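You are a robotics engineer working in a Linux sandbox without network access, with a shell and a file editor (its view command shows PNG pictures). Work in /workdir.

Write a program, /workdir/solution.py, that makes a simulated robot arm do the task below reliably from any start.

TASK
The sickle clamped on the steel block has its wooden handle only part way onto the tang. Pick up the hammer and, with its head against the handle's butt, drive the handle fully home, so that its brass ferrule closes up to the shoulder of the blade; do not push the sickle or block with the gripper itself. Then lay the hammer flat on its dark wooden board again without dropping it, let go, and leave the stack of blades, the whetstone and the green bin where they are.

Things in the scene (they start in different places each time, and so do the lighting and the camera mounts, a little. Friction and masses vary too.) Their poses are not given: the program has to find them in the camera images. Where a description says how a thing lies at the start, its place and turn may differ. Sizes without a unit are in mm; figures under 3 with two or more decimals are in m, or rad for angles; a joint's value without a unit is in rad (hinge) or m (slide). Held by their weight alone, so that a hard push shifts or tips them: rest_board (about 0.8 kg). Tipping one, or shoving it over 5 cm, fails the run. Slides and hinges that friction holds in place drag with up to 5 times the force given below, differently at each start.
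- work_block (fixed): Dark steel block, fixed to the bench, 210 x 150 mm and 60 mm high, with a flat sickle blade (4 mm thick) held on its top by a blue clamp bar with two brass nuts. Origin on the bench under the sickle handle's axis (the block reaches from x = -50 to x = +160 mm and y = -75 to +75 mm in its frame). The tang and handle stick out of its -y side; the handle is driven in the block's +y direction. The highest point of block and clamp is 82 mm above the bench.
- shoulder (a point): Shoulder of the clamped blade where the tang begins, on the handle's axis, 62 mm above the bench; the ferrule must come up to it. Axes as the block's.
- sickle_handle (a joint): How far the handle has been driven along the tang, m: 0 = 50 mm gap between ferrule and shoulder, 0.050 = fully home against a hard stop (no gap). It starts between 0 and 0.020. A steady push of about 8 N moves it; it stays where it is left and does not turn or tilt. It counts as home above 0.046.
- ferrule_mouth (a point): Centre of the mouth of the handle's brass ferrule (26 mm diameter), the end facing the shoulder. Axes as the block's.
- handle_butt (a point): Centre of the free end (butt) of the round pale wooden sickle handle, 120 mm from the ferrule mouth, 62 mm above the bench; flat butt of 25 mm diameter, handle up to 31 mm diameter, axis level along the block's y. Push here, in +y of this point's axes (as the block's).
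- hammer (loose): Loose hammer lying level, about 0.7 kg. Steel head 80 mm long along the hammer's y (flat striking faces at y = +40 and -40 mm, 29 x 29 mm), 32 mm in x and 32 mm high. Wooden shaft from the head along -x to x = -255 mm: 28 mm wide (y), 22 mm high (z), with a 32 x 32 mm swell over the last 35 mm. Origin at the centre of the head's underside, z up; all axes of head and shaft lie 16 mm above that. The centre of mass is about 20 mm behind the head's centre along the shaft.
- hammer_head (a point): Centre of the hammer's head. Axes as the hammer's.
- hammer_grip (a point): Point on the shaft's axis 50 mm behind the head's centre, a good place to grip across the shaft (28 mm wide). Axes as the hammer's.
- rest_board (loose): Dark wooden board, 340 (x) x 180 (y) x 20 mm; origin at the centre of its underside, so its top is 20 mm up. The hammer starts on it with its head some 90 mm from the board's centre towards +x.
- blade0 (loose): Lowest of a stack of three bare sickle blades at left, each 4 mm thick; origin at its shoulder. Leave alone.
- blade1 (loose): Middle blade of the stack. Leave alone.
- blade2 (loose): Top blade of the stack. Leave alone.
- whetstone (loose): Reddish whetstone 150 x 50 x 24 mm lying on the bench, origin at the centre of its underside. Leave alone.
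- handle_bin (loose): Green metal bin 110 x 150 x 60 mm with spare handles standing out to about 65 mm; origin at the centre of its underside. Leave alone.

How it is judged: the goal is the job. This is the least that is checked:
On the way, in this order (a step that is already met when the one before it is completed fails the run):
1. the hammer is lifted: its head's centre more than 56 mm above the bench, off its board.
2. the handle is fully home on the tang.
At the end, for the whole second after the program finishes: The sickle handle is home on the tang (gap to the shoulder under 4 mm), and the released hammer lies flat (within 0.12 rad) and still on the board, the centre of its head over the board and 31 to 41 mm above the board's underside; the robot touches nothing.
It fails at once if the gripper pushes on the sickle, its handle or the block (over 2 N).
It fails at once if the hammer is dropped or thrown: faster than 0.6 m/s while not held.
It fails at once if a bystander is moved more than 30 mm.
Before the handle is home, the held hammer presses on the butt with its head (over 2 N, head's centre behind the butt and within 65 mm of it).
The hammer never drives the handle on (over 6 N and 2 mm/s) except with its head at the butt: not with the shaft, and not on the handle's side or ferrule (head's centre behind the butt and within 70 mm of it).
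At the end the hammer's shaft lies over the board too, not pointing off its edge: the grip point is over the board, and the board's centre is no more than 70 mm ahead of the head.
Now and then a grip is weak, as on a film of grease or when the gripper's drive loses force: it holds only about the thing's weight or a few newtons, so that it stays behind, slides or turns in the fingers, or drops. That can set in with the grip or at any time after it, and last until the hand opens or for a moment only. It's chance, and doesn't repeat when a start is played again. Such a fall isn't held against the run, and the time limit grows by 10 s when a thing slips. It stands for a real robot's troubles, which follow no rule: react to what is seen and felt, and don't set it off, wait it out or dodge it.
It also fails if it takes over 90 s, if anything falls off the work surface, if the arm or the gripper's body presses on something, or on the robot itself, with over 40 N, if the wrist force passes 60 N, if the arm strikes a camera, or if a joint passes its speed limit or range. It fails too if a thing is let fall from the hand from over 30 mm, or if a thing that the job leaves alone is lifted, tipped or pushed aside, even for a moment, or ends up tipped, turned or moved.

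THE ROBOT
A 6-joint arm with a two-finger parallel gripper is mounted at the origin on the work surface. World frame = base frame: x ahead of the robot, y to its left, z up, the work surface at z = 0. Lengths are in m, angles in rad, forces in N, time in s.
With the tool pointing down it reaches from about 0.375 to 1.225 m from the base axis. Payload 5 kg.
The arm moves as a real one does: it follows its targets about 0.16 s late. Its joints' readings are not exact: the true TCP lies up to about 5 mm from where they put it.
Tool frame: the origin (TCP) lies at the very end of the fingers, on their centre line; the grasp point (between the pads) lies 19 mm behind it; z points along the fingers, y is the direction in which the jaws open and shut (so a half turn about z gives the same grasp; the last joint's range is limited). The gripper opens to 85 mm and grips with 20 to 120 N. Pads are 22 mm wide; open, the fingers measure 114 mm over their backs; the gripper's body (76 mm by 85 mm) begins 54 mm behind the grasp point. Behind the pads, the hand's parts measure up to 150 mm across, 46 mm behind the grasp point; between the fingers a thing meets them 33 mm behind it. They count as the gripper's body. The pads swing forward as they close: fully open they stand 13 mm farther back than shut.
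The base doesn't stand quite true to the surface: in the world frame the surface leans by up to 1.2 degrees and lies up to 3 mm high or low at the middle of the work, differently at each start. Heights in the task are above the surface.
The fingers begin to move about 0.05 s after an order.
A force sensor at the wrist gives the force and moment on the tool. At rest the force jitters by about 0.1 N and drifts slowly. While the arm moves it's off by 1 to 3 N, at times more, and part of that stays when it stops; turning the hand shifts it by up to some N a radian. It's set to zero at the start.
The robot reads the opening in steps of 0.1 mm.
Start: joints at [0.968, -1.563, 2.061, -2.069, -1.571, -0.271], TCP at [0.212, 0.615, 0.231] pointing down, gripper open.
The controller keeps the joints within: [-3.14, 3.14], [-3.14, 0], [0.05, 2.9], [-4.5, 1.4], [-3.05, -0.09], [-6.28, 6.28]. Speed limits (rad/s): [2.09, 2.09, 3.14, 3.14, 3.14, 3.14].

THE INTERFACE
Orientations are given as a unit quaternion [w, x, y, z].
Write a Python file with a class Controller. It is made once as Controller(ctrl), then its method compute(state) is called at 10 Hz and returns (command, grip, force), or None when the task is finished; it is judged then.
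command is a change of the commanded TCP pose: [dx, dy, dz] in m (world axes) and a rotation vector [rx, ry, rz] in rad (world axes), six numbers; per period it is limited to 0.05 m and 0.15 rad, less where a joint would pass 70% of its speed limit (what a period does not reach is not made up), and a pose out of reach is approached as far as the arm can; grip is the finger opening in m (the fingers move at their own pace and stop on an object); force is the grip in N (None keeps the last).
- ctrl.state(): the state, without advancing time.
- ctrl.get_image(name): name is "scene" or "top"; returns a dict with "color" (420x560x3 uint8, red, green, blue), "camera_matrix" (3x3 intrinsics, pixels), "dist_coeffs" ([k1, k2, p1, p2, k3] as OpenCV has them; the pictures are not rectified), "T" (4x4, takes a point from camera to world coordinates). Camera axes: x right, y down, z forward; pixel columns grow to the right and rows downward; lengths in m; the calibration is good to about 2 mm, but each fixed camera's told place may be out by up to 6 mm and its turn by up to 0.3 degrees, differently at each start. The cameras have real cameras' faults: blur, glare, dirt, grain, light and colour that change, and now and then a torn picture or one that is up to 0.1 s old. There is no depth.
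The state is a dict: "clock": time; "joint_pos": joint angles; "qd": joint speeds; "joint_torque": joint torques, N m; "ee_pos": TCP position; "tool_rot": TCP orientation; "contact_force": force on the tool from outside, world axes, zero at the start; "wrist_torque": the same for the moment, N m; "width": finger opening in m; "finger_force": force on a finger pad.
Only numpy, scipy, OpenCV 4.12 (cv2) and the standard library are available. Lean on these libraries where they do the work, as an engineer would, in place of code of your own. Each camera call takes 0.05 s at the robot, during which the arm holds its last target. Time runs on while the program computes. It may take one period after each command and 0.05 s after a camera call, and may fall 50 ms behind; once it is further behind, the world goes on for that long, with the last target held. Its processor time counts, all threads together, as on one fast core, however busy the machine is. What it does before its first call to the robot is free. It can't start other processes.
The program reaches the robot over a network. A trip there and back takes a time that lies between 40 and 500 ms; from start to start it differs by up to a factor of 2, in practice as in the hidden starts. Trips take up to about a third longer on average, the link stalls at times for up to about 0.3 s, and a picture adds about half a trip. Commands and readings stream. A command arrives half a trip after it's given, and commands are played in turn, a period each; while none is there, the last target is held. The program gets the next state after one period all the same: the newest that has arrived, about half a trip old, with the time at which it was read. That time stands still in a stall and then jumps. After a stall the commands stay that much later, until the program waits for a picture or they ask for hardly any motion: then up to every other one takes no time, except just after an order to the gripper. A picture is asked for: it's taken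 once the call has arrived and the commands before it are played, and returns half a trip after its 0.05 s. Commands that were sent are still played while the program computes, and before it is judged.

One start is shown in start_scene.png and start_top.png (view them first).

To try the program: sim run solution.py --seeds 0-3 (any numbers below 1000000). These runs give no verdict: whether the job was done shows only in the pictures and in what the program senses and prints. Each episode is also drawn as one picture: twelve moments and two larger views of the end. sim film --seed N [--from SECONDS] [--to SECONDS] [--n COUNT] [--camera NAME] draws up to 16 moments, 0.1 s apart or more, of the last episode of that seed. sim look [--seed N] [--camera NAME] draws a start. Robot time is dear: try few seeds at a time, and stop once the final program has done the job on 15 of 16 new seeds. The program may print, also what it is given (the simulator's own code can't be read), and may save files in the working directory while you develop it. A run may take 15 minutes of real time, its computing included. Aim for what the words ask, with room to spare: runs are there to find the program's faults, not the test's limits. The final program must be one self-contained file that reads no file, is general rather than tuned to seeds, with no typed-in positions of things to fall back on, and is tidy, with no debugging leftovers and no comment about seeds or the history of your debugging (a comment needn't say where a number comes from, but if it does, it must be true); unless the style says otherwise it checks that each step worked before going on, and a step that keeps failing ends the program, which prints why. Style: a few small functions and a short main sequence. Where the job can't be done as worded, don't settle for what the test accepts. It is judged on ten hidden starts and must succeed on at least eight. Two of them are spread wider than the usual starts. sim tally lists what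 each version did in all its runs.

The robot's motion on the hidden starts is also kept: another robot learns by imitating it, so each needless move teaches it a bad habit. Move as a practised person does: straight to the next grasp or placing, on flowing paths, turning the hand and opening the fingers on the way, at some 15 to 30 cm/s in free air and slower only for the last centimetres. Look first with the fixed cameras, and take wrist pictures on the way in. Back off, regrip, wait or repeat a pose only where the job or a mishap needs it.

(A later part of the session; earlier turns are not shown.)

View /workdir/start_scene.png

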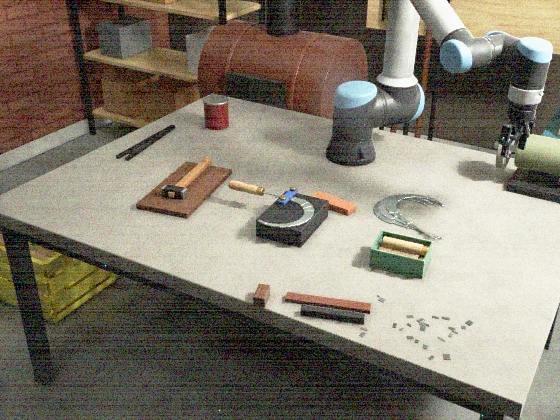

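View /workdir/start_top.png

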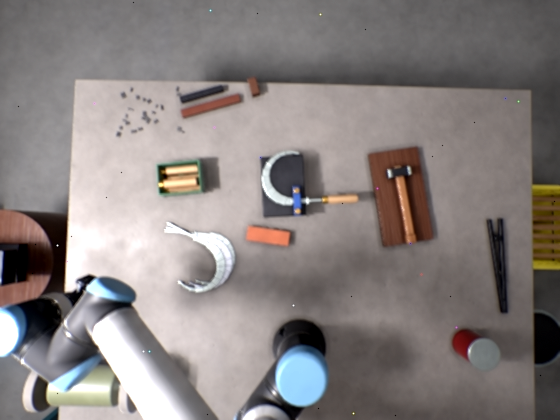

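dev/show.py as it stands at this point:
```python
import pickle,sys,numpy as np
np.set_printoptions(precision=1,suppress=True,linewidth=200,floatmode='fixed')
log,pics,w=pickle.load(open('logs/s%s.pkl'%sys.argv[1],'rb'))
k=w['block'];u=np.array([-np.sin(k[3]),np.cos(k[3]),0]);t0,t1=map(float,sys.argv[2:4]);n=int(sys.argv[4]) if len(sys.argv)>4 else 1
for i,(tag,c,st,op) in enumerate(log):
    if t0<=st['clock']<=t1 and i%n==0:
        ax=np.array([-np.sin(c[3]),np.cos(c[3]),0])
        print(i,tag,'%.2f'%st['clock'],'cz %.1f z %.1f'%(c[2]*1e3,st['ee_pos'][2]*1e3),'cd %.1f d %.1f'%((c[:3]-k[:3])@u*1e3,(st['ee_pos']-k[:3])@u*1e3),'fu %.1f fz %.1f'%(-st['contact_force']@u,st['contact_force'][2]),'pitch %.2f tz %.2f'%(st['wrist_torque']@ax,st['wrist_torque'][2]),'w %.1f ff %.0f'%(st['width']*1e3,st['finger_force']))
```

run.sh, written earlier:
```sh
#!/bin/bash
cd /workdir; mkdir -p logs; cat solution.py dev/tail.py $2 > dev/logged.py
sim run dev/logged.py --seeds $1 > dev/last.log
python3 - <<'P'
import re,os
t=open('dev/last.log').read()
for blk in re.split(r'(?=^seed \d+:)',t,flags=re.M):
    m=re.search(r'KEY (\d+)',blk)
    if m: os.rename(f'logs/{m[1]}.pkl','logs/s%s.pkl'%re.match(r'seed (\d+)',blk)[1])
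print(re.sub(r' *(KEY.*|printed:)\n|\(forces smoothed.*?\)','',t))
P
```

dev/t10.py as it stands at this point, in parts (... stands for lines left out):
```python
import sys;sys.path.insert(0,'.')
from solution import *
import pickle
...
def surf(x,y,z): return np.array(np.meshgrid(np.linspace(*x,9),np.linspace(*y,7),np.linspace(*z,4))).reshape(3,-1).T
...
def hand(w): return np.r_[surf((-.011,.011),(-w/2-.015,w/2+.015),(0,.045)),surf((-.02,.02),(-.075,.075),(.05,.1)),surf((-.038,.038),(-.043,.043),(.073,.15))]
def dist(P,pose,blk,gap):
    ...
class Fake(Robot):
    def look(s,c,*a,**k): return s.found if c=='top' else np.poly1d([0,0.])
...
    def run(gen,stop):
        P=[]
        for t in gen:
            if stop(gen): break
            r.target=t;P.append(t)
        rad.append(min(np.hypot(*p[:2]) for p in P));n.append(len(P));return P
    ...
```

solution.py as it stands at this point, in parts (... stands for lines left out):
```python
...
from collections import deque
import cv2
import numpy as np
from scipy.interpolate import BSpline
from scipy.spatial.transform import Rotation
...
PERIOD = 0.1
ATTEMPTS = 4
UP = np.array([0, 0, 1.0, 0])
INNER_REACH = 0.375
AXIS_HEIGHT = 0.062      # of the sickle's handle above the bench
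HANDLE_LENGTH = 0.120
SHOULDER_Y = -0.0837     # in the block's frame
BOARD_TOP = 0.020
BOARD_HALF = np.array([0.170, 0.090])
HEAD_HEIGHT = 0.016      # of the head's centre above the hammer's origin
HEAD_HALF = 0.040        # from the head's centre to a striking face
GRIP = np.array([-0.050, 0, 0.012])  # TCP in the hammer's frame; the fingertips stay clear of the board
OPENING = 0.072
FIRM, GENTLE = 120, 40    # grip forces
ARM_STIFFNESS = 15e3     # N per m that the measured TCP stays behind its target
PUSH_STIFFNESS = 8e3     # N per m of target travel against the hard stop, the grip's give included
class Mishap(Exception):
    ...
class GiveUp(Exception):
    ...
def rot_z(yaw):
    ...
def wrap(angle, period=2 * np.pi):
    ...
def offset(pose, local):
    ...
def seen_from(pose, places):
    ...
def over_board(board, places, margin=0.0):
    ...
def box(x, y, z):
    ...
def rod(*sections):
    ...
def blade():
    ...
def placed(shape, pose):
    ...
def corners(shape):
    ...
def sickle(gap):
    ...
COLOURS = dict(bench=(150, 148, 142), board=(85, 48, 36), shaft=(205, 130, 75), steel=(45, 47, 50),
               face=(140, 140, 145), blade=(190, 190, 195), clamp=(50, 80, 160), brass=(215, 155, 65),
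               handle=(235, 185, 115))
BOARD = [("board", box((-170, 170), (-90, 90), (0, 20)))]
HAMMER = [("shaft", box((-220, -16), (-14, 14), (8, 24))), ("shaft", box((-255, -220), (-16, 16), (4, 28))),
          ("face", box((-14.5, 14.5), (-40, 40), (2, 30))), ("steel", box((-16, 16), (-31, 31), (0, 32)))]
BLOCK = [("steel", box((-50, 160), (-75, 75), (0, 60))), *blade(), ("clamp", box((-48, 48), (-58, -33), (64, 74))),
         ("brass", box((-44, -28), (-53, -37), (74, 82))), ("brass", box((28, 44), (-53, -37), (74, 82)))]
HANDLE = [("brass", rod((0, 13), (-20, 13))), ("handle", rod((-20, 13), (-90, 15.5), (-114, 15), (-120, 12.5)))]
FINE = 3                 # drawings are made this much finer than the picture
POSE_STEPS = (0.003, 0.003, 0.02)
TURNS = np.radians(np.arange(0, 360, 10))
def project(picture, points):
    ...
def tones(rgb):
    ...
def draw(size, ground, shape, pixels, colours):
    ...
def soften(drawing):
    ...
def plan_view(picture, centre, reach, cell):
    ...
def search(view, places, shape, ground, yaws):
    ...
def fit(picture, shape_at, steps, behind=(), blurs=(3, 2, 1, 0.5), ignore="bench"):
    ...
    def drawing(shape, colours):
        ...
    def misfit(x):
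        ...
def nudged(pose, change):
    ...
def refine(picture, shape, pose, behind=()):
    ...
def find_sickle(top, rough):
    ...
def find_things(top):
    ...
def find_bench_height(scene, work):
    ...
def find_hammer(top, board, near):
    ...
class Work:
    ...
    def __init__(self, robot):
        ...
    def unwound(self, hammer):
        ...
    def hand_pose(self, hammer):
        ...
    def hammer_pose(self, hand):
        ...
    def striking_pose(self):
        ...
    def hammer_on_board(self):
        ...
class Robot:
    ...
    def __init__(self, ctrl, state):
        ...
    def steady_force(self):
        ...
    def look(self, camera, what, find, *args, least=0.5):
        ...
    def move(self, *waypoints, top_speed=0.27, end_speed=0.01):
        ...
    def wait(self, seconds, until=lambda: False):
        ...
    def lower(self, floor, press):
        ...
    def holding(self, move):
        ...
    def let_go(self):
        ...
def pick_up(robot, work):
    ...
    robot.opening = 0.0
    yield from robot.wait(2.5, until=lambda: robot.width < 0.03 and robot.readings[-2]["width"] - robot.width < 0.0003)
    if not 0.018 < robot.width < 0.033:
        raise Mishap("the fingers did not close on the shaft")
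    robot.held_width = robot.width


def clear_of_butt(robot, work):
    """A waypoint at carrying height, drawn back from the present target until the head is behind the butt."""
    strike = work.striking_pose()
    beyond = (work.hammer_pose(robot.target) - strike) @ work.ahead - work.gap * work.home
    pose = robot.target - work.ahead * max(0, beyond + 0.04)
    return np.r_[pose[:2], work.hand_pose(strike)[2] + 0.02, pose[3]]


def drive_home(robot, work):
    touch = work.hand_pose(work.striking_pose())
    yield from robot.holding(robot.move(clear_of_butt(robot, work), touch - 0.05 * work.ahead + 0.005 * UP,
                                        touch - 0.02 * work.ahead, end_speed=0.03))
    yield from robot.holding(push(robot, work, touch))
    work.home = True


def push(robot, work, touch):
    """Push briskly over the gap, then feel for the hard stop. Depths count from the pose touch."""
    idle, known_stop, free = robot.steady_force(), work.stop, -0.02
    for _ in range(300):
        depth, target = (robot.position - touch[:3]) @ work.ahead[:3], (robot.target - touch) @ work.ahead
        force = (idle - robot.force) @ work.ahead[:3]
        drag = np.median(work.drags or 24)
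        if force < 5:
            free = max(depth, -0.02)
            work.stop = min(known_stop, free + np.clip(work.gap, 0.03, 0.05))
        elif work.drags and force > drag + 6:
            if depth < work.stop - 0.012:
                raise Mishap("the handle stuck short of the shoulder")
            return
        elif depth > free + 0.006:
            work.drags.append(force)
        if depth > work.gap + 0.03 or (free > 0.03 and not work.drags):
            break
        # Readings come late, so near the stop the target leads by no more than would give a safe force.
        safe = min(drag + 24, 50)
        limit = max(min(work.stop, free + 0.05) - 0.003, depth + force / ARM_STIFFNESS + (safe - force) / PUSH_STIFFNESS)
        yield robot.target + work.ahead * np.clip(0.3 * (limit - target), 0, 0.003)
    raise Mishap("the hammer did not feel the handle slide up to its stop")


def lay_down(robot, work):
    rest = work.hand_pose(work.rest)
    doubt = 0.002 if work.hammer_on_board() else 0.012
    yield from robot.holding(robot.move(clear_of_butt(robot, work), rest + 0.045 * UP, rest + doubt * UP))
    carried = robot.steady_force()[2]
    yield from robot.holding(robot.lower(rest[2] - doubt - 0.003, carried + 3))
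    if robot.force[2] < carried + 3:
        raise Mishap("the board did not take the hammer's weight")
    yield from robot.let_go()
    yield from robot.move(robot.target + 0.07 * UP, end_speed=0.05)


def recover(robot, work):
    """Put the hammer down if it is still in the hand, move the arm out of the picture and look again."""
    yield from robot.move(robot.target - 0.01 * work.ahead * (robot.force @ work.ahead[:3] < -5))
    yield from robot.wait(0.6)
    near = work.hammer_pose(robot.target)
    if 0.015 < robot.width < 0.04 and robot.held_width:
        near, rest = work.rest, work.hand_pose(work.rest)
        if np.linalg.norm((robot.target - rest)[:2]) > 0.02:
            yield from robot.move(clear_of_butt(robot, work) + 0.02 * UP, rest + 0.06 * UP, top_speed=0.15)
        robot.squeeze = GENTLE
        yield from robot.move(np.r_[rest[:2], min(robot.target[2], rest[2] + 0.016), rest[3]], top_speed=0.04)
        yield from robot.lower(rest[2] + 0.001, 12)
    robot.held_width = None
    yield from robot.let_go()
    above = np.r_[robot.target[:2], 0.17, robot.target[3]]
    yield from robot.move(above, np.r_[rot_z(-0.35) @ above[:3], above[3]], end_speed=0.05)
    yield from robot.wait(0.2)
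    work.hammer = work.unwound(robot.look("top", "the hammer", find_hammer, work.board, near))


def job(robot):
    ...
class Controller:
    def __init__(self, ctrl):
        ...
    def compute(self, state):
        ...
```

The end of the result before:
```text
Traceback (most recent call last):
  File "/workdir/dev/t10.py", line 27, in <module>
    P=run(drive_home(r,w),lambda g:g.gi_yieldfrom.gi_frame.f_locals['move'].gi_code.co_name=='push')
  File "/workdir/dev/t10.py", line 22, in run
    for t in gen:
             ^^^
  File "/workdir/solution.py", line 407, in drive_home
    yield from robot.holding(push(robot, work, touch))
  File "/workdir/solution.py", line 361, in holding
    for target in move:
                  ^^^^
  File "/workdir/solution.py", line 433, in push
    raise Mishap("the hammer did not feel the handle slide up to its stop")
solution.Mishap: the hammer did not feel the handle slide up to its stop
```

```bash
cd /workdir; sed -i 's/            r.target=t;P.append(t)/            r.target=t;P.append(t);r.readings[-1]["ee_pos"]=t[:3]/' dev/t10.py; python3 dev/t10.py
```

```text
hand@pick ham@carry hand@carry ham@back | radii | ticks | turn
[[ 14.193  20.     16.929  14.556   0.386   0.375   0.395  44.      9.     14.      0.001]
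 [ 22.771  20.     25.23   14.563   0.386   0.395   0.396  44.     10.     15.      0.002]
 [ 34.716  20.     34.809  17.655   0.387   0.402   0.401  45.     10.     15.      0.007]
 [ 47.182  20.     35.525  21.664   0.395   0.411   0.405  45.     11.     15.      0.008]
 [121.293  20.     39.418  27.317   0.432   0.529   0.526  50.     15.     20.      0.241]
 [224.443  20.     39.418  28.621   0.462   0.647   0.643  54.     24.     28.      0.896]
 [251.167  20.     39.418  28.942   0.475   0.675   0.669  55.     29.     32.      2.88 ]]
hand@pick ham@carry hand@carry ham@back | radii | ticks | turn
[[ 16.156  20.     18.296  14.19    0.386   0.384   0.373  44.      9.     14.      0.001]
 [ 27.948  20.     30.101  14.963   0.386   0.388   0.389  44.      9.     14.      0.006]
 [ 34.333  20.     34.733  17.969   0.387   0.395   0.397  45.     10.     15.      0.008]
 [ 50.106  20.     35.575  21.883   0.395   0.401   0.413  45.     10.     15.      0.015]
 [125.808  20.     39.418  27.37    0.432   0.533   0.528  50.     15.     20.      0.229]
 [236.032  20.     39.418  28.647   0.462   0.653   0.646  54.     25.     29.      0.95 ]
 [273.717  20.     39.418  28.949   0.475   0.674   0.666  55.     30.     33.      2.929]]
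```

```bash
cd /workdir; dev/run.sh 5,11-17 | grep -v drawn || true
```

```text
seed 5: ran (20.61 s, 0.53 s of it while the program computed)
  peaks : {'wrist_N': 31.4, 'joint_speed': 0.29}
seed 11: ran (19.19 s, 0.93 s of it while the program computed)
  peaks : {'wrist_N': 30.11, 'joint_speed': 0.3}
seed 12: ran (17.37 s, 1.18 s of it while the program computed)
  peaks : {'wrist_N': 25.9, 'joint_speed': 0.3}
seed 13: ran (24.67 s, 0.78 s of it while the program computed)
  peaks : {'wrist_N': 28.19, 'joint_speed': 0.29}
    At 7.7 s the hammer slipped in the fingers.
seed 14: ran (16.82 s, 1.02 s of it while the program computed)
  peaks : {'wrist_N': 27.35, 'joint_speed': 0.28}
seed 15: ran (20.02 s, 1.37 s of it while the program computed)
  peaks : {'wrist_N': 31.21, 'joint_speed': 0.31}
seed 16: ran (18.55 s, 1.23 s of it while the program computed)
  peaks : {'wrist_N': 32.85, 'joint_speed': 0.34}
seed 17: ran (18.34 s, 1.23 s of it while the program computed)
  peaks : {'wrist_N': 28.61, 'joint_speed': 0.31}
8 run
```

```bash
cd /workdir; python3 dev/show.py 13 6 12;python3 dev/show.py 13 12 25 3; sim film --seed 13 --from 6.4 --to 10.9 --n 16
```

```text
49 pick_up/move 6.09 cz 35.3 z 64.6 cd -505.6 d -505.0 fu -0.9 fz -0.3 pitch -0.01 tz -0.02 w 72.1 ff 0
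50 pick_up/move 6.20 cz 33.2 z 53.2 cd -505.6 d -505.4 fu -1.1 fz 0.2 pitch 0.00 tz -0.02 w 72.1 ff 0
51 pick_up/move 6.29 cz 31.7 z 46.3 cd -505.6 d -505.5 fu -0.8 fz -0.4 pitch 0.00 tz -0.02 w 72.1 ff 0
52 pick_up/move 6.39 cz 31.5 z 40.9 cd -505.6 d -505.5 fu -0.7 fz 0.4 pitch 0.01 tz -0.01 w 72.1 ff 0
53 pick_up/wait 6.50 cz 31.5 z 36.8 cd -505.6 d -505.5 fu -0.7 fz -0.2 pitch 0.00 tz -0.02 w 72.1 ff 0
54 pick_up/wait 6.59 cz 31.5 z 34.4 cd -505.6 d -505.6 fu -0.9 fz 0.2 pitch 0.00 tz -0.01 w 72.1 ff 0
55 pick_up/wait 6.70 cz 31.5 z 32.6 cd -505.6 d -505.6 fu -0.5 fz -0.3 pitch -0.00 tz -0.01 w 72.1 ff 0
56 pick_up/wait 6.80 cz 31.5 z 31.9 cd -505.6 d -505.6 fu -0.5 fz -0.2 pitch 0.00 tz -0.01 w 62.7 ff 0
57 pick_up/wait 6.90 cz 31.5 z 31.6 cd -505.6 d -505.6 fu -0.3 fz -0.0 pitch -0.01 tz 0.00 w 47.7 ff 0
58 pick_up/wait 6.99 cz 31.5 z 31.8 cd -505.6 d -505.9 fu 1.5 fz 1.6 pitch -0.03 tz -0.00 w 33.8 ff 0
59 pick_up/wait 7.10 cz 31.5 z 32.3 cd -505.6 d -506.1 fu -0.7 fz 12.1 pitch 0.49 tz -0.06 w 24.6 ff 118
60 drive_home/holding 7.20 cz 36.5 z 32.3 cd -505.3 d -506.1 fu -0.7 fz 12.5 pitch 0.52 tz -0.06 w 24.6 ff 118
61 drive_home/holding 7.30 cz 46.2 z 32.3 cd -503.0 d -506.1 fu -0.0 fz 11.0 pitch 0.31 tz -0.27 w 24.6 ff 119
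62 drive_home/holding 7.40 cz 58.2 z 32.3 cd -494.6 d -506.1 fu -0.1 fz 11.2 pitch 0.32 tz -0.28 w 24.6 ff 119
63 drive_home/holding 7.49 cz 67.3 z 32.6 cd -477.3 d -505.7 fu -0.3 fz -5.4 pitch -0.04 tz -0.02 w 24.6 ff 118
64 drive_home/holding 7.60 cz 71.1 z 36.2 cd -453.2 d -504.6 fu 0.3 fz -5.7 pitch -0.06 tz -0.03 w 24.2 ff 118
65 recover/move 7.70 cz 71.1 z 44.2 cd -453.2 d -501.9 fu 0.6 fz -6.0 pitch -0.08 tz -0.05 w 23.0 ff 118
66 recover/wait 7.80 cz 71.1 z 54.4 cd -453.2 d -494.3 fu -0.2 fz 1.0 pitch -0.04 tz -0.03 w 12.7 ff 0
67 recover/wait 7.90 cz 71.1 z 63.3 cd -453.2 d -479.6 fu 0.1 fz 0.6 pitch -0.02 tz -0.01 w 0.1 ff 0
68 recover/wait 8.00 cz 71.1 z 68.3 cd -453.2 d -463.9 fu -1.6 fz 0.8 pitch 0.05 tz -0.00 w 0.0 ff 0
69 recover/wait 8.10 cz 71.1 z 70.2 cd -453.2 d -456.8 fu -0.7 fz 0.6 pitch 0.03 tz -0.02 w 0.0 ff 0
70 recover/wait 8.20 cz 71.1 z 70.8 cd -453.2 d -454.3 fu -0.4 fz 0.1 pitch 0.02 tz -0.01 w 0.0 ff 0
71 recover/wait 8.30 cz 71.1 z 71.0 cd -453.2 d -453.5 fu -1.1 fz 0.0 pitch -0.01 tz -0.02 w 0.0 ff 0
72 recover/let_go/wait 8.40 cz 71.1 z 71.1 cd -453.2 d -453.3 fu -0.7 fz 0.0 pitch -0.01 tz -0.01 w 0.0 ff 0
73 recover/let_go/wait 8.50 cz 71.1 z 71.1 cd -453.2 d -453.2 fu -0.7 fz -0.1 pitch -0.01 tz -0.02 w 0.0 ff 0
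74 recover/let_go/wait 8.60 cz 71.1 z 71.1 cd -453.2 d -453.2 fu -0.6 fz 0.1 pitch -0.01 tz -0.02 w 0.0 ff 0
75 recover/let_go/wait 8.69 cz 71.1 z 71.1 cd -453.2 d -453.2 fu -0.8 fz 0.1 pitch -0.03 tz -0.02 w 8.3 ff 0
76 recover/let_go/wait 8.80 cz 71.1 z 71.1 cd -453.2 d -453.2 fu -0.6 fz 0.1 pitch -0.01 tz -0.02 w 24.6 ff 0
77 recover/move 8.90 cz 76.1 z 71.1 cd -453.3 d -453.2 fu -0.6 fz 0.3 pitch -0.01 tz -0.02 w 39.6 ff 0
78 recover/move 9.00 cz 86.0 z 71.1 cd -454.4 d -453.2 fu -0.7 fz 0.2 pitch 0.01 tz -0.02 w 54.4 ff 0
79 recover/move 9.10 cz 100.3 z 71.1 cd -458.2 d -453.2 fu -0.5 fz -0.1 pitch -0.00 tz -0.02 w 68.9 ff 0
80 recover/move 9.20 cz 117.2 z 72.0 cd -467.4 d -453.2 fu -0.5 fz -0.8 pitch -0.01 tz -0.02 w 71.9 ff 0
81 recover/move 9.30 cz 133.7 z 76.2 cd -483.6 d -453.4 fu -0.4 fz -1.0 pitch -0.01 tz -0.01 w 71.9 ff 0
82 recover/move 9.40 cz 146.3 z 84.6 cd -504.3 d -454.7 fu -1.0 fz -0.6 pitch -0.02 tz -0.02 w 71.9 ff 0
83 recover/move 9.50 cz 155.1 z 97.2 cd -526.4 d -458.6 fu -0.9 fz -0.7 pitch -0.04 tz -0.02 w 71.9 ff 0
84 recover/move 9.60 cz 161.1 z 112.4 cd -549.2 d -467.1 fu -1.5 fz 1.0 pitch -0.08 tz -0.01 w 71.9 ff 0
85 recover/move 9.70 cz 165.2 z 127.8 cd -572.4 d -481.2 fu -1.3 fz 0.8 pitch -0.06 tz -0.02 w 71.9 ff 0
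86 recover/move 9.80 cz 167.9 z 141.0 cd -595.7 d -499.6 fu -1.4 fz 2.0 pitch -0.04 tz -0.03 w 71.9 ff 0
87 recover/move 9.89 cz 169.2 z 150.3 cd -616.0 d -518.8 fu -0.7 fz 0.7 pitch -0.01 tz -0.01 w 71.9 ff 0
88 recover/move 10.00 cz 169.8 z 158.2 cd -630.2 d -542.7 fu -1.1 fz 0.4 pitch -0.02 tz -0.02 w 71.9 ff 0
89 recover/move 10.10 cz 169.9 z 163.1 cd -640.2 d -565.6 fu -0.7 fz 1.2 pitch 0.01 tz -0.02 w 71.9 ff 0
90 recover/move 10.20 cz 170.0 z 166.4 cd -647.1 d -588.1 fu -1.2 fz 0.4 pitch 0.01 tz -0.02 w 71.9 ff 0
91 recover/move 10.29 cz 170.0 z 168.2 cd -648.9 d -606.5 fu -0.1 fz 1.1 pitch 0.05 tz -0.02 w 71.9 ff 0
92 recover/wait 10.40 cz 170.0 z 169.3 cd -648.9 d -623.8 fu -0.1 fz 0.6 pitch 0.04 tz -0.02 w 71.9 ff 0
93 recover/wait 10.49 cz 170.0 z 169.7 cd -648.9 d -634.6 fu 0.3 fz 1.1 pitch 0.03 tz -0.01 w 71.9 ff 0
94 pick_up/move 10.60 cz 169.3 z 169.9 cd -644.9 d -643.1 fu 0.6 fz 0.1 pitch 0.04 tz -0.02 w 71.9 ff 0
95 pick_up/move 11.13 cz 167.8 z 170.0 cd -637.0 d -648.9 fu -0.9 fz -0.1 pitch -0.01 tz -0.03 w 71.9 ff 0
96 pick_up/move 11.22 cz 165.5 z 170.0 cd -625.0 d -648.9 fu -1.0 fz 0.3 pitch -0.01 tz -0.03 w 71.9 ff 0
97 pick_up/move 11.33 cz 162.2 z 169.9 cd -609.1 d -648.1 fu -0.6 fz 0.2 pitch 0.03 tz -0.02 w 71.9 ff 0
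98 pick_up/move 11.43 cz 157.7 z 169.3 cd -589.2 d -644.8 fu -0.1 fz 0.4 pitch 0.03 tz -0.01 w 71.9 ff 0
99 pick_up/move 11.53 cz 152.2 z 168.0 cd -567.9 d -637.9 fu -0.1 fz 0.3 pitch 0.04 tz -0.01 w 71.9 ff 0
100 pick_up/move 11.63 cz 145.7 z 165.9 cd -546.8 d -627.2 fu 0.6 fz -0.5 pitch 0.04 tz -0.01 w 71.9 ff 0
101 pick_up/move 11.73 cz 137.7 z 162.9 cd -526.0 d -612.6 fu -1.0 fz -0.3 pitch 0.04 tz -0.02 w 71.9 ff 0
102 pick_up/move 11.83 cz 127.0 z 158.7 cd -506.0 d -594.6 fu -0.6 fz -0.5 pitch 0.03 tz 0.00 w 71.9 ff 0
103 pick_up/move 11.93 cz 109.7 z 153.6 cd -489.6 d -574.6 fu -0.5 fz 0.4 pitch -0.01 tz -0.01 w 71.9 ff 0
105 pick_up/move 12.13 cz 68.3 z 139.5 cd -487.9 d -533.3 fu -0.8 fz 0.8 pitch -0.01 tz 0.00 w 71.9 ff 0
108 pick_up/move 12.43 cz 42.0 z 93.0 cd -487.9 d -491.8 fu -2.1 fz -0.1 pitch -0.06 tz -0.01 w 71.9 ff 0
111 pick_up/move 12.72 cz 32.9 z 52.6 cd -487.9 d -488.0 fu -1.3 fz -0.2 pitch -0.01 tz -0.02 w 71.9 ff 0
114 pick_up/wait 13.03 cz 31.5 z 36.4 cd -487.9 d -487.8 fu -0.4 fz 0.6 pitch 0.01 tz -0.02 w 71.9 ff 0
117 pick_up/wait 13.32 cz 31.5 z 31.8 cd -487.9 d -487.8 fu -0.2 fz 0.2 pitch -0.01 tz 0.00 w 49.0 ff 0
120 drive_home/holding 13.63 cz 36.5 z 32.4 cd -487.6 d -488.4 fu -0.7 fz 13.8 pitch 0.69 tz -0.08 w 24.7 ff 117
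123 drive_home/holding 13.93 cz 68.0 z 32.7 cd -460.5 d -488.0 fu -0.3 fz -6.0 pitch 0.02 tz -0.04 w 24.6 ff 118
126 drive_home/holding 14.23 cz 66.8 z 54.5 cd -383.5 d -477.0 fu 0.7 fz -7.2 pitch 0.06 tz -0.01 w 24.6 ff 118
129 drive_home/holding 14.53 cz 60.4 z 68.4 cd -330.8 d -417.0 fu -0.1 fz -7.4 pitch 0.12 tz -0.01 w 24.6 ff 118
132 drive_home/holding 14.83 cz 57.7 z 62.2 cd -313.0 d -349.9 fu -1.0 fz -6.7 pitch 0.20 tz 0.01 w 24.6 ff 118
135 drive_home/holding 15.13 cz 57.7 z 58.2 cd -304.0 d -319.4 fu -1.3 fz -7.0 pitch 0.14 tz -0.01 w 24.6 ff 118
138 drive_home/holding 15.43 cz 57.7 z 57.2 cd -295.0 d -307.8 fu -0.7 fz -6.8 pitch 0.14 tz -0.00 w 24.6 ff 118
141 drive_home/holding 15.73 cz 57.7 z 57.3 cd -286.0 d -299.2 fu 12.2 fz -7.2 pitch 0.96 tz -0.41 w 24.6 ff 119
144 drive_home/holding 16.03 cz 57.7 z 57.4 cd -277.0 d -290.6 fu 12.2 fz -7.0 pitch 0.88 tz -0.39 w 24.6 ff 119
147 drive_home/holding 16.32 cz 57.7 z 57.4 cd -268.0 d -281.8 fu 12.3 fz -7.8 pitch 0.76 tz -0.45 w 24.6 ff 119
150 drive_home/holding 16.63 cz 57.7 z 57.4 cd -260.2 d -272.6 fu 12.1 fz -7.5 pitch 0.62 tz -0.43 w 24.6 ff 119
153 drive_home/holding 16.93 cz 57.7 z 57.4 cd -257.3 d -264.0 fu 12.1 fz -6.8 pitch 0.45 tz -0.48 w 24.6 ff 119
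156 drive_home/holding 17.23 cz 57.7 z 57.4 cd -256.1 d -259.0 fu 11.5 fz -7.2 pitch 0.33 tz -0.48 w 24.6 ff 119
159 drive_home/holding 17.53 cz 57.7 z 57.4 cd -254.5 d -257.2 fu 11.4 fz -7.3 pitch 0.25 tz -0.51 w 24.6 ff 119
162 drive_home/holding 17.82 cz 57.7 z 57.5 cd -253.1 d -255.9 fu 12.1 fz -7.2 pitch 0.26 tz -0.47 w 24.6 ff 119
165 drive_home/holding 18.12 cz 57.7 z 57.5 cd -251.7 d -254.4 fu 11.7 fz -7.1 pitch 0.24 tz -0.48 w 24.6 ff 119
168 drive_home/holding 18.43 cz 57.7 z 57.5 cd -250.3 d -253.0 fu 11.3 fz -7.5 pitch 0.23 tz -0.47 w 24.6 ff 119
171 drive_home/holding 18.73 cz 57.7 z 57.5 cd -248.9 d -251.5 fu 11.8 fz -7.5 pitch 0.23 tz -0.47 w 24.6 ff 119
174 lay_down/holding 19.02 cz 60.0 z 57.5 cd -252.4 d -250.4 fu 18.6 fz -7.3 pitch 0.78 tz -0.66 w 24.6 ff 119
177 lay_down/holding 19.33 cz 71.6 z 57.9 cd -294.9 d -250.4 fu 16.7 fz -10.0 pitch 0.51 tz -0.71 w 24.6 ff 119
180 lay_down/holding 19.62 cz 77.0 z 65.8 cd -369.8 d -271.9 fu -2.0 fz -7.0 pitch 0.15 tz -0.03 w 24.4 ff 119
183 lay_down/holding 19.93 cz 72.4 z 74.8 cd -445.5 d -336.4 fu -1.7 fz -6.8 pitch 0.13 tz -0.01 w 24.4 ff 119
186 lay_down/holding 20.23 cz 53.4 z 75.1 cd -486.6 d -411.8 fu -0.1 fz -5.9 pitch 0.12 tz 0.00 w 24.4 ff 119
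189 lay_down/holding 20.53 cz 38.9 z 61.6 cd -493.7 d -471.7 fu 0.3 fz -7.2 pitch 0.20 tz -0.01 w 24.4 ff 119
192 lay_down/holding 20.82 cz 33.5 z 44.4 cd -494.1 d -490.7 fu -0.4 fz -7.2 pitch 0.16 tz -0.02 w 24.4 ff 119
195 lay_down/holding 21.13 cz 33.2 z 34.9 cd -494.1 d -493.6 fu -0.5 fz -6.9 pitch 0.15 tz -0.00 w 24.4 ff 119
198 lay_down/holding 21.43 cz 31.7 z 33.0 cd -494.1 d -493.8 fu -0.7 fz -5.7 pitch 0.15 tz -0.01 w 24.4 ff 119
201 lay_down/holding 21.51 cz 30.8 z 32.8 cd -494.1 d -493.8 fu -0.7 fz -5.2 pitch 0.16 tz -0.00 w 24.4 ff 119
204 lay_down/let_go/wait 22.03 cz 30.8 z 32.3 cd -494.1 d -494.3 fu -2.7 fz 11.9 pitch 0.70 tz 0.01 w 24.6 ff 121
207 lay_down/move 22.32 cz 35.8 z 31.1 cd -494.1 d -494.2 fu -0.7 fz 0.6 pitch 0.00 tz -0.01 w 39.0 ff 0
210 lay_down/move 22.62 cz 77.8 z 30.8 cd -494.1 d -494.1 fu -0.7 fz 0.5 pitch -0.00 tz -0.02 w 71.9 ff 0
213 lay_down/move 22.93 cz 100.8 z 38.9 cd -494.1 d -494.0 fu -0.0 fz -0.6 pitch 0.00 tz 0.01 w 71.9 ff 0
picture: /workdir/pics/part_0_13.png
```

View /workdir/pics/part_0_13.png

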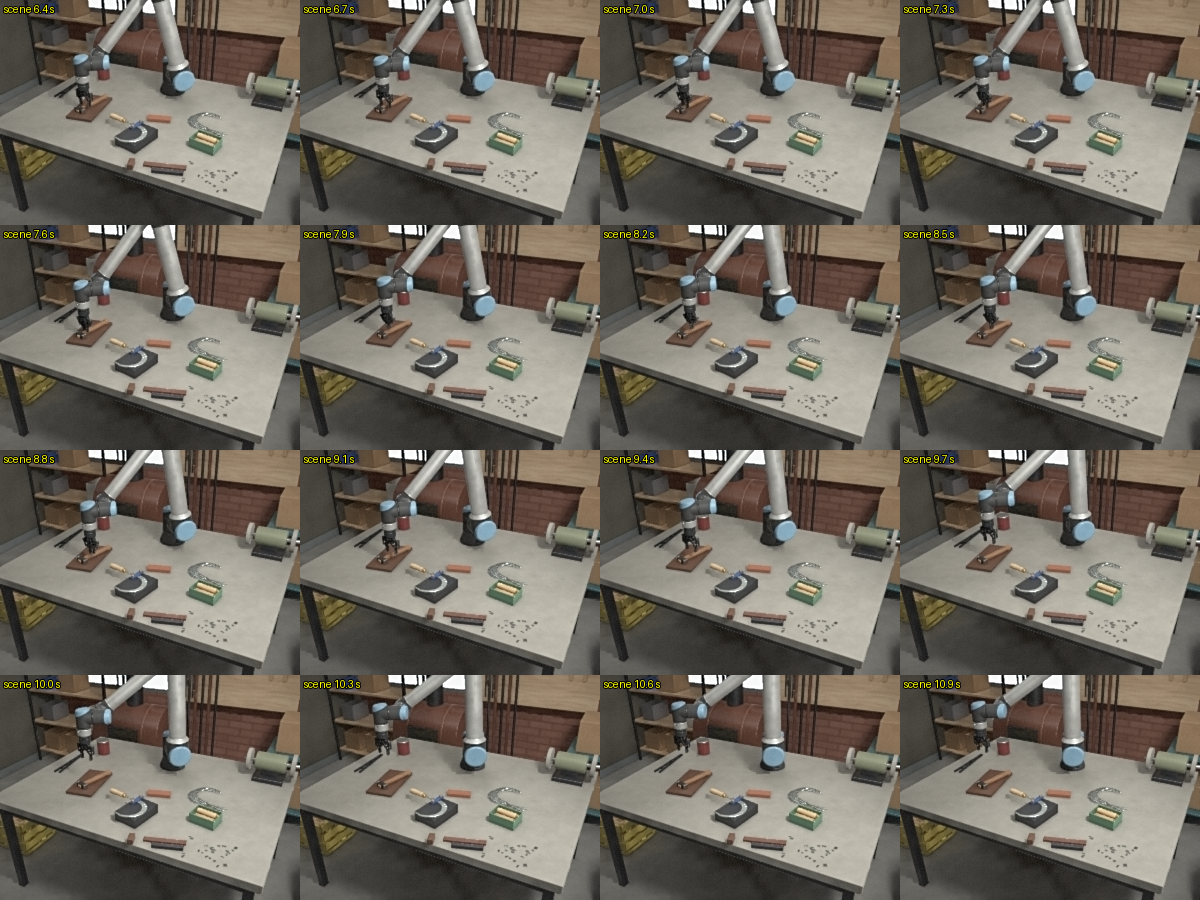

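```bash
cd /workdir; cat > dev/inj_drop.py <<'E'

_Logged=Controller
class Controller(_Logged):
    script=None;used=False
    def compute(s,st):
        s.st=st
        if not s.used and s.work and len(s.work.drags)>=2:
            s.used=True;s.script=s.stage()
        if s.script:
            r=next(s.script,None)
            if r is not None: return r
            s.script=None
        return super().compute(st)
    def stage(s):
        u=s.work.ahead[:3];z=np.array([0,0,1.]);c=lambda d,o,f=120:(np.r_[d,0,0,0],o,f)
        for _ in range(4): yield c(-.003*u,0)
        for _ in range(5): yield c(0*u,0,25)
        n=0
        while n<50 and s.st['contact_force'][2]<8: n+=1;yield c(-.0008*z,0,25)
        print('staged: lowered',n*.8)
        for _ in range(8): yield c(0*u,.045)
        for _ in range(10): yield c(n*.00008*z,.045)
        for _ in range(10): yield c(.0012*u,0)
        for _ in range(4): yield c(0*u,0)
E
sed -i 's/^    work.hammer = work.unwound(robot.look("top", "the hammer", find_hammer, work.board, near))/&\n    print("refound", work.hammer.round(3), work.hammer_pose(robot.target).round(2), near.round(3))  # DEV/' solution.py
dev/run.sh 102,104,106,122 dev/inj_drop.py
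```

```text
seed 102: stopped at 15.66 s: the force at the wrist passed 60 N (15.66 s, 0.8 s of it while the program computed)
  peaks : {'wrist_N': 61.27, 'joint_speed': 0.42}
    staged: lowered 31.200000000000003
seed 104: stopped at 29.81 s: the force at the wrist passed 60 N (29.81 s, 1.36 s of it while the program computed)
  peaks : {'wrist_N': 60.32, 'joint_speed': 0.3}
    staged: lowered 40.0
    At 20.1 s the hammer slipped in the fingers.
    refound [ 0.585 -0.166  0.     0.005] [ 0.5  -0.33  0.16  0.06] [ 0.586 -0.159  0.045  0.06 ]
    At 29.7 s the handle stuck short of the shoulder.
seed 106: stopped at 29.36 s: the force at the wrist passed 60 N (29.36 s, 1.32 s of it while the program computed)
  peaks : {'wrist_N': 60.25, 'joint_speed': 0.31}
    staged: lowered 38.400000000000006
    At 19.6 s the hammer slipped in the fingers.
    refound [ 0.684 -0.131  0.     0.183] [ 0.6  -0.33  0.16  0.25] [ 0.683 -0.119  0.044  0.251]
seed 122: stopped at 28.60 s: the force at the wrist passed 60 N (28.6 s, 1.27 s of it while the program computed)
  peaks : {'wrist_N': 60.16, 'joint_speed': 0.36}
    At 9.1 s the hammer slipped in the fingers.
    refound [ 0.456 -0.218  0.02   9.598] [ 0.35 -0.38  0.16  9.59] [ 0.455 -0.221  0.02   9.585]
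    staged: lowered 28.8
seed 102 drawn, picture: /workdir/pics/film_57_102.png
seed 104 drawn, picture: /workdir/pics/film_57_104.png
seed 106 drawn, picture: /workdir/pics/film_57_106.png
seed 122 drawn, picture: /workdir/pics/film_57_122.png
4 run
```

```bash
cd /workdir; ls logs | head -30; python3 dev/show.py 104 27 31; python3 dev/show.py 122 7.5 11;  sim film --seed 102 --from 9 --to 15.6 --n 8;sim film --seed 122 --from 22 --to 28.6 --n 8
```

View /workdir/pics/film_57_102.png

```text
s0.pkl
s1.pkl
s10.pkl
s102.pkl
s104.pkl
s106.pkl
s11.pkl
s12.pkl
s122.pkl
s13.pkl
s14.pkl
s15.pkl
s16.pkl
s17.pkl
s2.pkl
s3.pkl
s4.pkl
s5.pkl
s6.pkl
s7.pkl
s8.pkl
s9.pkl
153 drive_home/holding 27.06 cz 57.8 z 45.4 cd -309.0 d -300.5 fu -1.8 fz -7.5 pitch 0.18 tz -0.01 w 24.6 ff 118
154 drive_home/holding 27.15 cz 57.3 z 57.0 cd -306.1 d -313.2 fu -0.1 fz -4.4 pitch 0.16 tz -0.00 w 24.6 ff 118
155 drive_home/holding 27.25 cz 57.3 z 62.4 cd -303.1 d -322.5 fu 2.1 fz -4.6 pitch 0.15 tz -0.02 w 24.6 ff 118
156 drive_home/holding 27.36 cz 57.3 z 61.2 cd -300.1 d -321.2 fu 0.8 fz -6.5 pitch 0.19 tz 0.00 w 24.6 ff 118
157 drive_home/holding 27.46 cz 57.3 z 59.3 cd -297.1 d -315.9 fu -0.3 fz -5.9 pitch 0.18 tz 0.01 w 24.6 ff 118
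158 drive_home/holding 27.56 cz 57.3 z 57.9 cd -294.1 d -310.9 fu -0.5 fz -6.5 pitch 0.17 tz 0.01 w 24.6 ff 118
159 drive_home/holding 27.66 cz 57.3 z 57.2 cd -291.1 d -307.1 fu -0.2 fz -6.2 pitch 0.17 tz 0.00 w 24.6 ff 118
160 drive_home/holding 27.76 cz 57.3 z 57.0 cd -288.1 d -303.8 fu -0.0 fz -6.4 pitch 0.19 tz 0.02 w 24.6 ff 118
161 drive_home/holding 27.86 cz 57.3 z 56.9 cd -285.1 d -300.7 fu 0.5 fz -6.9 pitch 0.17 tz 0.01 w 24.6 ff 118
162 drive_home/holding 27.96 cz 57.3 z 56.9 cd -282.1 d -297.7 fu 0.3 fz -6.2 pitch 0.18 tz 0.01 w 24.6 ff 118
163 drive_home/holding 28.06 cz 57.3 z 56.9 cd -279.1 d -294.7 fu 0.9 fz -6.5 pitch 0.18 tz 0.00 w 24.6 ff 118
164 drive_home/holding 28.16 cz 57.3 z 56.9 cd -276.1 d -291.7 fu 0.4 fz -6.6 pitch 0.15 tz -0.01 w 24.6 ff 118
165 drive_home/holding 28.26 cz 57.3 z 56.9 cd -273.1 d -288.7 fu 0.1 fz -6.3 pitch 0.18 tz 0.00 w 24.6 ff 118
166 drive_home/holding 28.36 cz 57.3 z 56.9 cd -270.1 d -285.7 fu 0.2 fz -7.0 pitch 0.17 tz -0.01 w 24.6 ff 118
167 drive_home/holding 28.46 cz 57.3 z 56.9 cd -267.1 d -282.7 fu 0.4 fz -6.4 pitch 0.18 tz -0.00 w 24.6 ff 118
168 drive_home/holding 28.56 cz 57.3 z 56.9 cd -264.1 d -279.7 fu 0.3 fz -6.9 pitch 0.18 tz 0.00 w 24.6 ff 118
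169 drive_home/holding 28.66 cz 57.3 z 56.9 cd -261.1 d -276.7 fu 0.2 fz -6.5 pitch 0.18 tz -0.00 w 24.6 ff 118
170 drive_home/holding 28.75 cz 57.3 z 56.9 cd -258.1 d -274.0 fu 0.3 fz -6.6 pitch 0.18 tz -0.01 w 24.6 ff 118
171 drive_home/holding 28.86 cz 57.3 z 56.9 cd -255.1 d -270.9 fu 10.9 fz -6.8 pitch 1.02 tz -0.41 w 24.6 ff 119
172 drive_home/holding 28.96 cz 57.3 z 57.2 cd -252.1 d -268.6 fu 13.3 fz -7.8 pitch 1.12 tz -0.50 w 24.6 ff 118
173 drive_home/holding 29.05 cz 57.3 z 57.2 cd -249.1 d -266.0 fu 12.7 fz -7.4 pitch 1.09 tz -0.50 w 24.6 ff 118
174 drive_home/holding 29.16 cz 57.3 z 57.2 cd -246.1 d -262.7 fu 12.9 fz -7.2 pitch 1.05 tz -0.50 w 24.6 ff 118
175 drive_home/holding 29.26 cz 57.3 z 57.2 cd -243.1 d -259.7 fu 12.6 fz -7.0 pitch 1.02 tz -0.49 w 24.6 ff 118
176 drive_home/holding 29.36 cz 57.3 z 57.2 cd -240.5 d -256.7 fu 12.7 fz -7.4 pitch 1.00 tz -0.49 w 24.6 ff 118
177 drive_home/holding 29.46 cz 57.3 z 57.2 cd -238.7 d -253.7 fu 12.9 fz -7.1 pitch 0.98 tz -0.51 w 24.6 ff 118
178 drive_home/holding 29.56 cz 57.3 z 57.3 cd -237.5 d -250.8 fu 12.9 fz -7.0 pitch 0.96 tz -0.50 w 24.6 ff 118
179 recover/move 29.66 cz 57.3 z 57.5 cd -241.5 d -248.7 fu 35.7 fz -7.1 pitch 2.94 tz -1.36 w 24.6 ff 120
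55 drive_home/holding 7.58 cz 60.4 z 33.2 cd -320.9 d -320.5 fu -0.3 fz 15.8 pitch 0.69 tz 0.03 w 25.1 ff 117
56 drive_home/holding 7.67 cz 69.9 z 33.2 cd -322.0 d -320.5 fu -0.3 fz 15.9 pitch 0.73 tz 0.04 w 25.1 ff 117
57 drive_home/holding 7.77 cz 71.3 z 33.3 cd -323.5 d -320.5 fu 0.2 fz 0.1 pitch -0.47 tz 0.02 w 25.1 ff 118
58 drive_home/holding 7.88 cz 67.8 z 35.2 cd -324.1 d -320.2 fu -0.0 fz -7.4 pitch -0.05 tz 0.00 w 25.1 ff 118
59 drive_home/holding 7.97 cz 64.8 z 41.6 cd -321.0 d -320.2 fu 0.6 fz -7.2 pitch -0.12 tz -0.00 w 25.1 ff 118
60 drive_home/holding 8.07 cz 62.2 z 51.6 cd -315.2 d -320.6 fu 0.5 fz -7.7 pitch -0.13 tz 0.01 w 25.1 ff 118
61 drive_home/holding 8.18 cz 60.3 z 61.6 cd -308.3 d -321.3 fu 0.5 fz -5.3 pitch -0.13 tz 0.02 w 25.1 ff 118
62 drive_home/holding 8.28 cz 59.0 z 67.4 cd -302.4 d -322.5 fu 0.8 fz -5.8 pitch -0.11 tz 0.01 w 25.1 ff 118
63 drive_home/holding 8.38 cz 58.2 z 68.0 cd -298.0 d -323.2 fu -0.1 fz -6.6 pitch -0.10 tz -0.01 w 25.1 ff 118
64 drive_home/holding 8.47 cz 58.1 z 66.1 cd -297.6 d -321.9 fu 0.2 fz -6.7 pitch -0.08 tz -0.01 w 25.1 ff 118
65 drive_home/holding 8.57 cz 58.1 z 63.7 cd -294.6 d -318.2 fu 0.4 fz -7.0 pitch -0.07 tz -0.01 w 25.1 ff 118
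66 drive_home/holding 8.68 cz 58.1 z 61.5 cd -291.6 d -312.7 fu 0.4 fz -6.9 pitch -0.08 tz -0.01 w 25.1 ff 118
67 drive_home/holding 8.78 cz 58.1 z 59.8 cd -288.6 d -306.8 fu 0.3 fz -6.8 pitch -0.11 tz 0.00 w 25.1 ff 118
68 drive_home/holding 8.88 cz 58.1 z 58.6 cd -285.6 d -301.8 fu -0.4 fz -6.6 pitch -0.10 tz -0.00 w 25.1 ff 118
69 drive_home/holding 8.97 cz 58.1 z 58.1 cd -282.6 d -298.9 fu 0.3 fz -6.6 pitch -0.11 tz 0.01 w 25.1 ff 118
70 recover/move 9.07 cz 58.1 z 57.9 cd -282.6 d -296.4 fu 0.3 fz -8.9 pitch -0.12 tz -0.00 w 23.9 ff 119
71 recover/wait 9.17 cz 58.1 z 57.8 cd -282.6 d -293.8 fu 0.3 fz -6.6 pitch -0.09 tz -0.00 w 23.8 ff 118
72 recover/wait 9.28 cz 58.1 z 57.8 cd -282.6 d -290.7 fu 0.6 fz -6.5 pitch -0.11 tz -0.01 w 23.8 ff 118
73 recover/wait 9.37 cz 58.1 z 57.8 cd -282.6 d -288.0 fu 0.2 fz -6.8 pitch -0.10 tz 0.00 w 23.8 ff 118
74 recover/wait 9.47 cz 58.1 z 57.8 cd -282.6 d -284.9 fu -0.2 fz -6.6 pitch -0.11 tz -0.01 w 23.8 ff 118
75 recover/wait 9.57 cz 58.1 z 57.8 cd -282.6 d -283.3 fu -0.1 fz -7.2 pitch -0.10 tz -0.00 w 23.8 ff 118
76 recover/wait 9.67 cz 58.1 z 57.8 cd -282.6 d -282.8 fu 0.1 fz -6.5 pitch -0.11 tz 0.01 w 23.8 ff 118
77 recover/move 9.78 cz 61.9 z 57.8 cd -285.9 d -282.6 fu 0.1 fz -6.8 pitch -0.09 tz 0.01 w 23.8 ff 118
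78 recover/move 9.87 cz 69.0 z 57.8 cd -292.4 d -282.5 fu 0.1 fz -6.8 pitch -0.10 tz -0.01 w 23.8 ff 118
79 recover/move 9.97 cz 77.9 z 57.8 cd -301.0 d -282.5 fu 0.1 fz -6.7 pitch -0.11 tz 0.00 w 23.8 ff 118
80 recover/move 10.07 cz 84.1 z 57.8 cd -307.6 d -282.5 fu 0.1 fz -6.7 pitch -0.10 tz -0.01 w 23.8 ff 118
81 recover/move 10.18 cz 88.1 z 57.9 cd -312.5 d -282.7 fu -0.3 fz -7.1 pitch -0.09 tz -0.00 w 23.8 ff 118
82 recover/move 10.28 cz 90.7 z 59.9 cd -316.2 d -284.5 fu -0.5 fz -6.8 pitch -0.12 tz -0.00 w 23.8 ff 118
83 recover/move 10.38 cz 92.2 z 64.6 cd -319.0 d -288.8 fu -0.3 fz -7.2 pitch -0.08 tz -0.00 w 23.8 ff 118
84 recover/move 10.47 cz 93.1 z 71.6 cd -321.2 d -295.4 fu 0.1 fz -6.9 pitch -0.06 tz -0.00 w 23.8 ff 118
85 recover/move 10.57 cz 93.3 z 78.5 cd -322.9 d -302.3 fu -0.5 fz -5.9 pitch -0.03 tz -0.01 w 23.8 ff 118
86 recover/move 10.68 cz 93.2 z 83.9 cd -323.8 d -308.2 fu 1.3 fz -6.7 pitch -0.05 tz -0.01 w 23.8 ff 118
87 recover/move 10.78 cz 93.1 z 87.7 cd -324.4 d -312.8 fu -0.7 fz -7.0 pitch -0.08 tz 0.00 w 23.8 ff 118
88 recover/move 10.88 cz 93.0 z 90.2 cd -324.8 d -316.4 fu -0.3 fz -6.2 pitch -0.05 tz 0.01 w 23.8 ff 118
89 recover/move 10.97 cz 92.8 z 91.7 cd -325.0 d -319.1 fu 0.7 fz -5.9 pitch -0.08 tz -0.01 w 23.8 ff 118
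picture: /workdir/pics/part_1_102.png
picture: /workdir/pics/part_2_122.png
```

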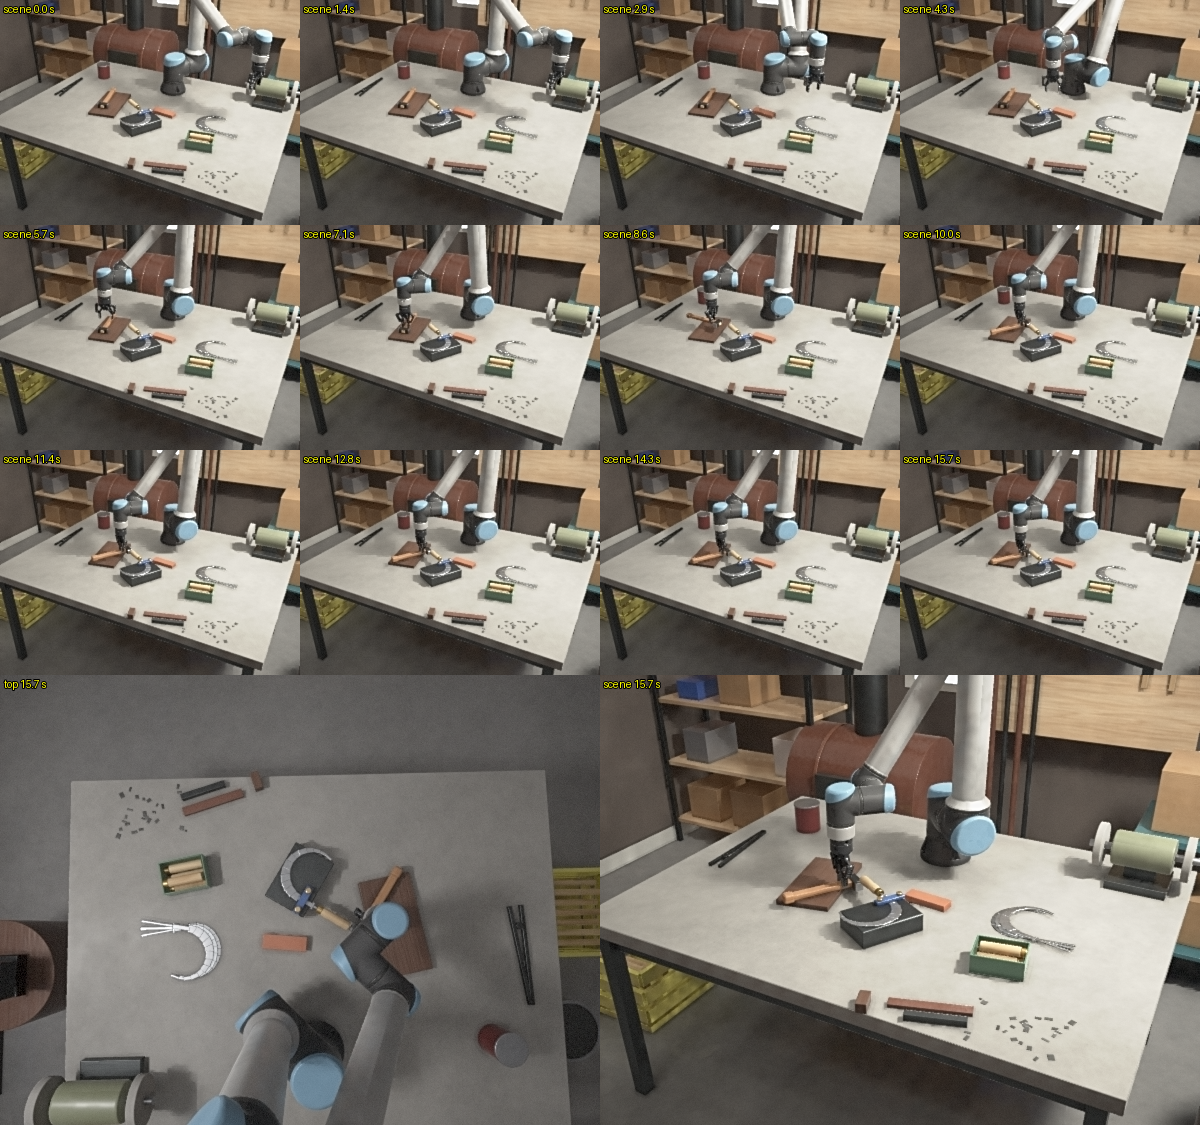

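```bash
cd /workdir; python3 - <<'E'
t=open('solution.py').read()
def sub(a,b,new):
    global t
    i=t.index(a);j=t.index(b,i);t=t[:i]+new+t[j:]
def rep(a,b):
    global t
    assert a in t,a
    t=t.replace(a,b)
sub('def push(','def lay_down(','''def push(robot, work, touch):
    """Push briskly over the gap, then feel for the hard stop. Depths count from the pose touch."""
    idle, known_stop = robot.steady_force(), work.stop
    free, touched = -0.02, False    # the last depth without contact; whether there has been any
    for _ in range(300):
        depth, target = (robot.position - touch[:3]) @ work.ahead[:3], (robot.target - touch) @ work.ahead
        force = (idle - robot.force) @ work.ahead[:3]
        drag = np.median(work.drags or 24)
        touched |= force > 5
        if force <= 5:
            free = max(depth, -0.02)
        elif work.drags and force > drag + 6:
            if depth < work.stop - 0.012:
                raise Mishap("the handle stuck short of the shoulder")
            return
        elif depth > free + 0.006:
            work.drags.append(force)
        if not touched:
            work.stop = min(known_stop, free + np.clip(work.gap, 0.03, 0.05))
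        if depth > work.gap + 0.03 or (free > 0.03 and not work.drags):
            break
        # Readings come late, so near the stop the target leads by no more than would give a safe force.
        safe = min(drag + 24, 50)
        limit = max(work.stop - 0.003, depth + force / ARM_STIFFNESS + (safe - force) / PUSH_STIFFNESS)
        yield robot.target + work.ahead * np.clip(0.3 * (limit - target), 0, 0.003)
    raise Mishap("the hammer did not feel the handle slide up to its stop")


''')
rep("touched |= force > 5","touched = touched or force > 5")
sub('def clear_of_butt(','def drive_home(','''def way_out(robot, work):
    """Waypoints up to carrying height, and back as far as it takes for the head to be behind the butt."""
    strike = work.striking_pose()
    height = work.hand_pose(strike)[2]
    beyond = (work.hammer_pose(robot.target) - strike) @ work.ahead - work.gap * work.home
    clear = robot.target - work.ahead * max(0, beyond + 0.04)
    clear[2] = height + 0.02
    return [robot.target + 0.015 * UP, clear] if robot.target[2] < height - 0.03 else [clear]


''')
rep("robot.move(clear_of_butt(robot, work), ","robot.move(*way_out(robot, work), ")
rep("robot.move(clear_of_butt(robot, work) + 0.02 * UP, rest + 0.06 * UP, top_speed=0.15)","robot.move(*(p + 0.02 * UP for p in way_out(robot, work)), rest + 0.06 * UP, top_speed=0.15)")
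open('solution.py','w').write(t)
t=open('dev/inj_drop.py').read()
t=t.replace("while n<50 and s.st['contact_force'][2]<8: n+=1;yield c(-.0008*z,0,25)","for _ in range(5): yield c(-.004*z,0,25)\n        n=50\n        while n<100 and s.st['contact_force'][2]<0: n+=1;yield c(-.0004*z,0,25)").replace("n*.8","n*.4").replace("n*.00008","n*.00004")
open('dev/inj_drop.py','w').write(t)
E
dev/run.sh 102,104,106,122 dev/inj_drop.py
```

```text
seed 102: ran (36.68 s, 0.9 s of it while the program computed)
  peaks : {'wrist_N': 31.57, 'joint_speed': 0.42}
    staged: lowered 28.400000000000002
    At 17.3 s the hammer slipped in the fingers.
    refound [ 0.392 -0.147  0.     8.851] [ 0.3  -0.29  0.16  8.87] [ 0.392 -0.151  0.043  8.874]
seed 104: ran (51.33 s, 0.9 s of it while the program computed)
  peaks : {'wrist_N': 26.69, 'joint_speed': 0.3}
    At 7.8 s the hammer slipped in the fingers.
    refound [ 0.557 -0.407  0.02   0.125] [ 0.38 -0.56  0.16  0.1 ] [ 0.558 -0.413  0.034  0.099]
    staged: lowered 40.0
    At 26.7 s the hammer slipped in the fingers.
    refound [ 0.584 -0.166  0.     0.008] [ 0.5  -0.33  0.16  0.06] [ 0.586 -0.159  0.045  0.06 ]
    At 38.6 s the hammer slipped in the fingers.
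    refound [ 0.529 -0.408  0.02   0.028] [ 0.36 -0.55  0.16  0.07] [ 0.529 -0.416  0.02   0.065]
seed 106: ran (37.61 s, 0.83 s of it while the program computed)
  peaks : {'wrist_N': 30.96, 'joint_speed': 0.3}
    staged: lowered 33.6
    At 18.2 s the hammer slipped in the fingers.
    refound [ 0.687 -0.13   0.     0.242] [ 0.6  -0.33  0.16  0.25] [ 0.683 -0.119  0.043  0.251]
seed 122: ran (51.23 s, 0.89 s of it while the program computed)
  peaks : {'wrist_N': 35.28, 'joint_speed': 0.4}
    staged: lowered 26.8
    At 16.2 s the hammer slipped in the fingers.
    refound [ 0.458 -0.125  0.02   8.996] [ 0.39 -0.28  0.16  8.98] [ 0.463 -0.111  0.046  8.983]
    At 22.4 s the hammer slipped in the fingers.
    refound [ 0.451 -0.133  0.02   9.131] [ 0.35 -0.38  0.16  9.59] [ 0.455 -0.221  0.02   9.585]
seed 102 drawn, picture: /workdir/pics/film_61_102.png
seed 104 drawn, picture: /workdir/pics/film_61_104.png
seed 106 drawn, picture: /workdir/pics/film_61_106.png
seed 122 drawn, picture: /workdir/pics/film_61_122.png
4 run
```

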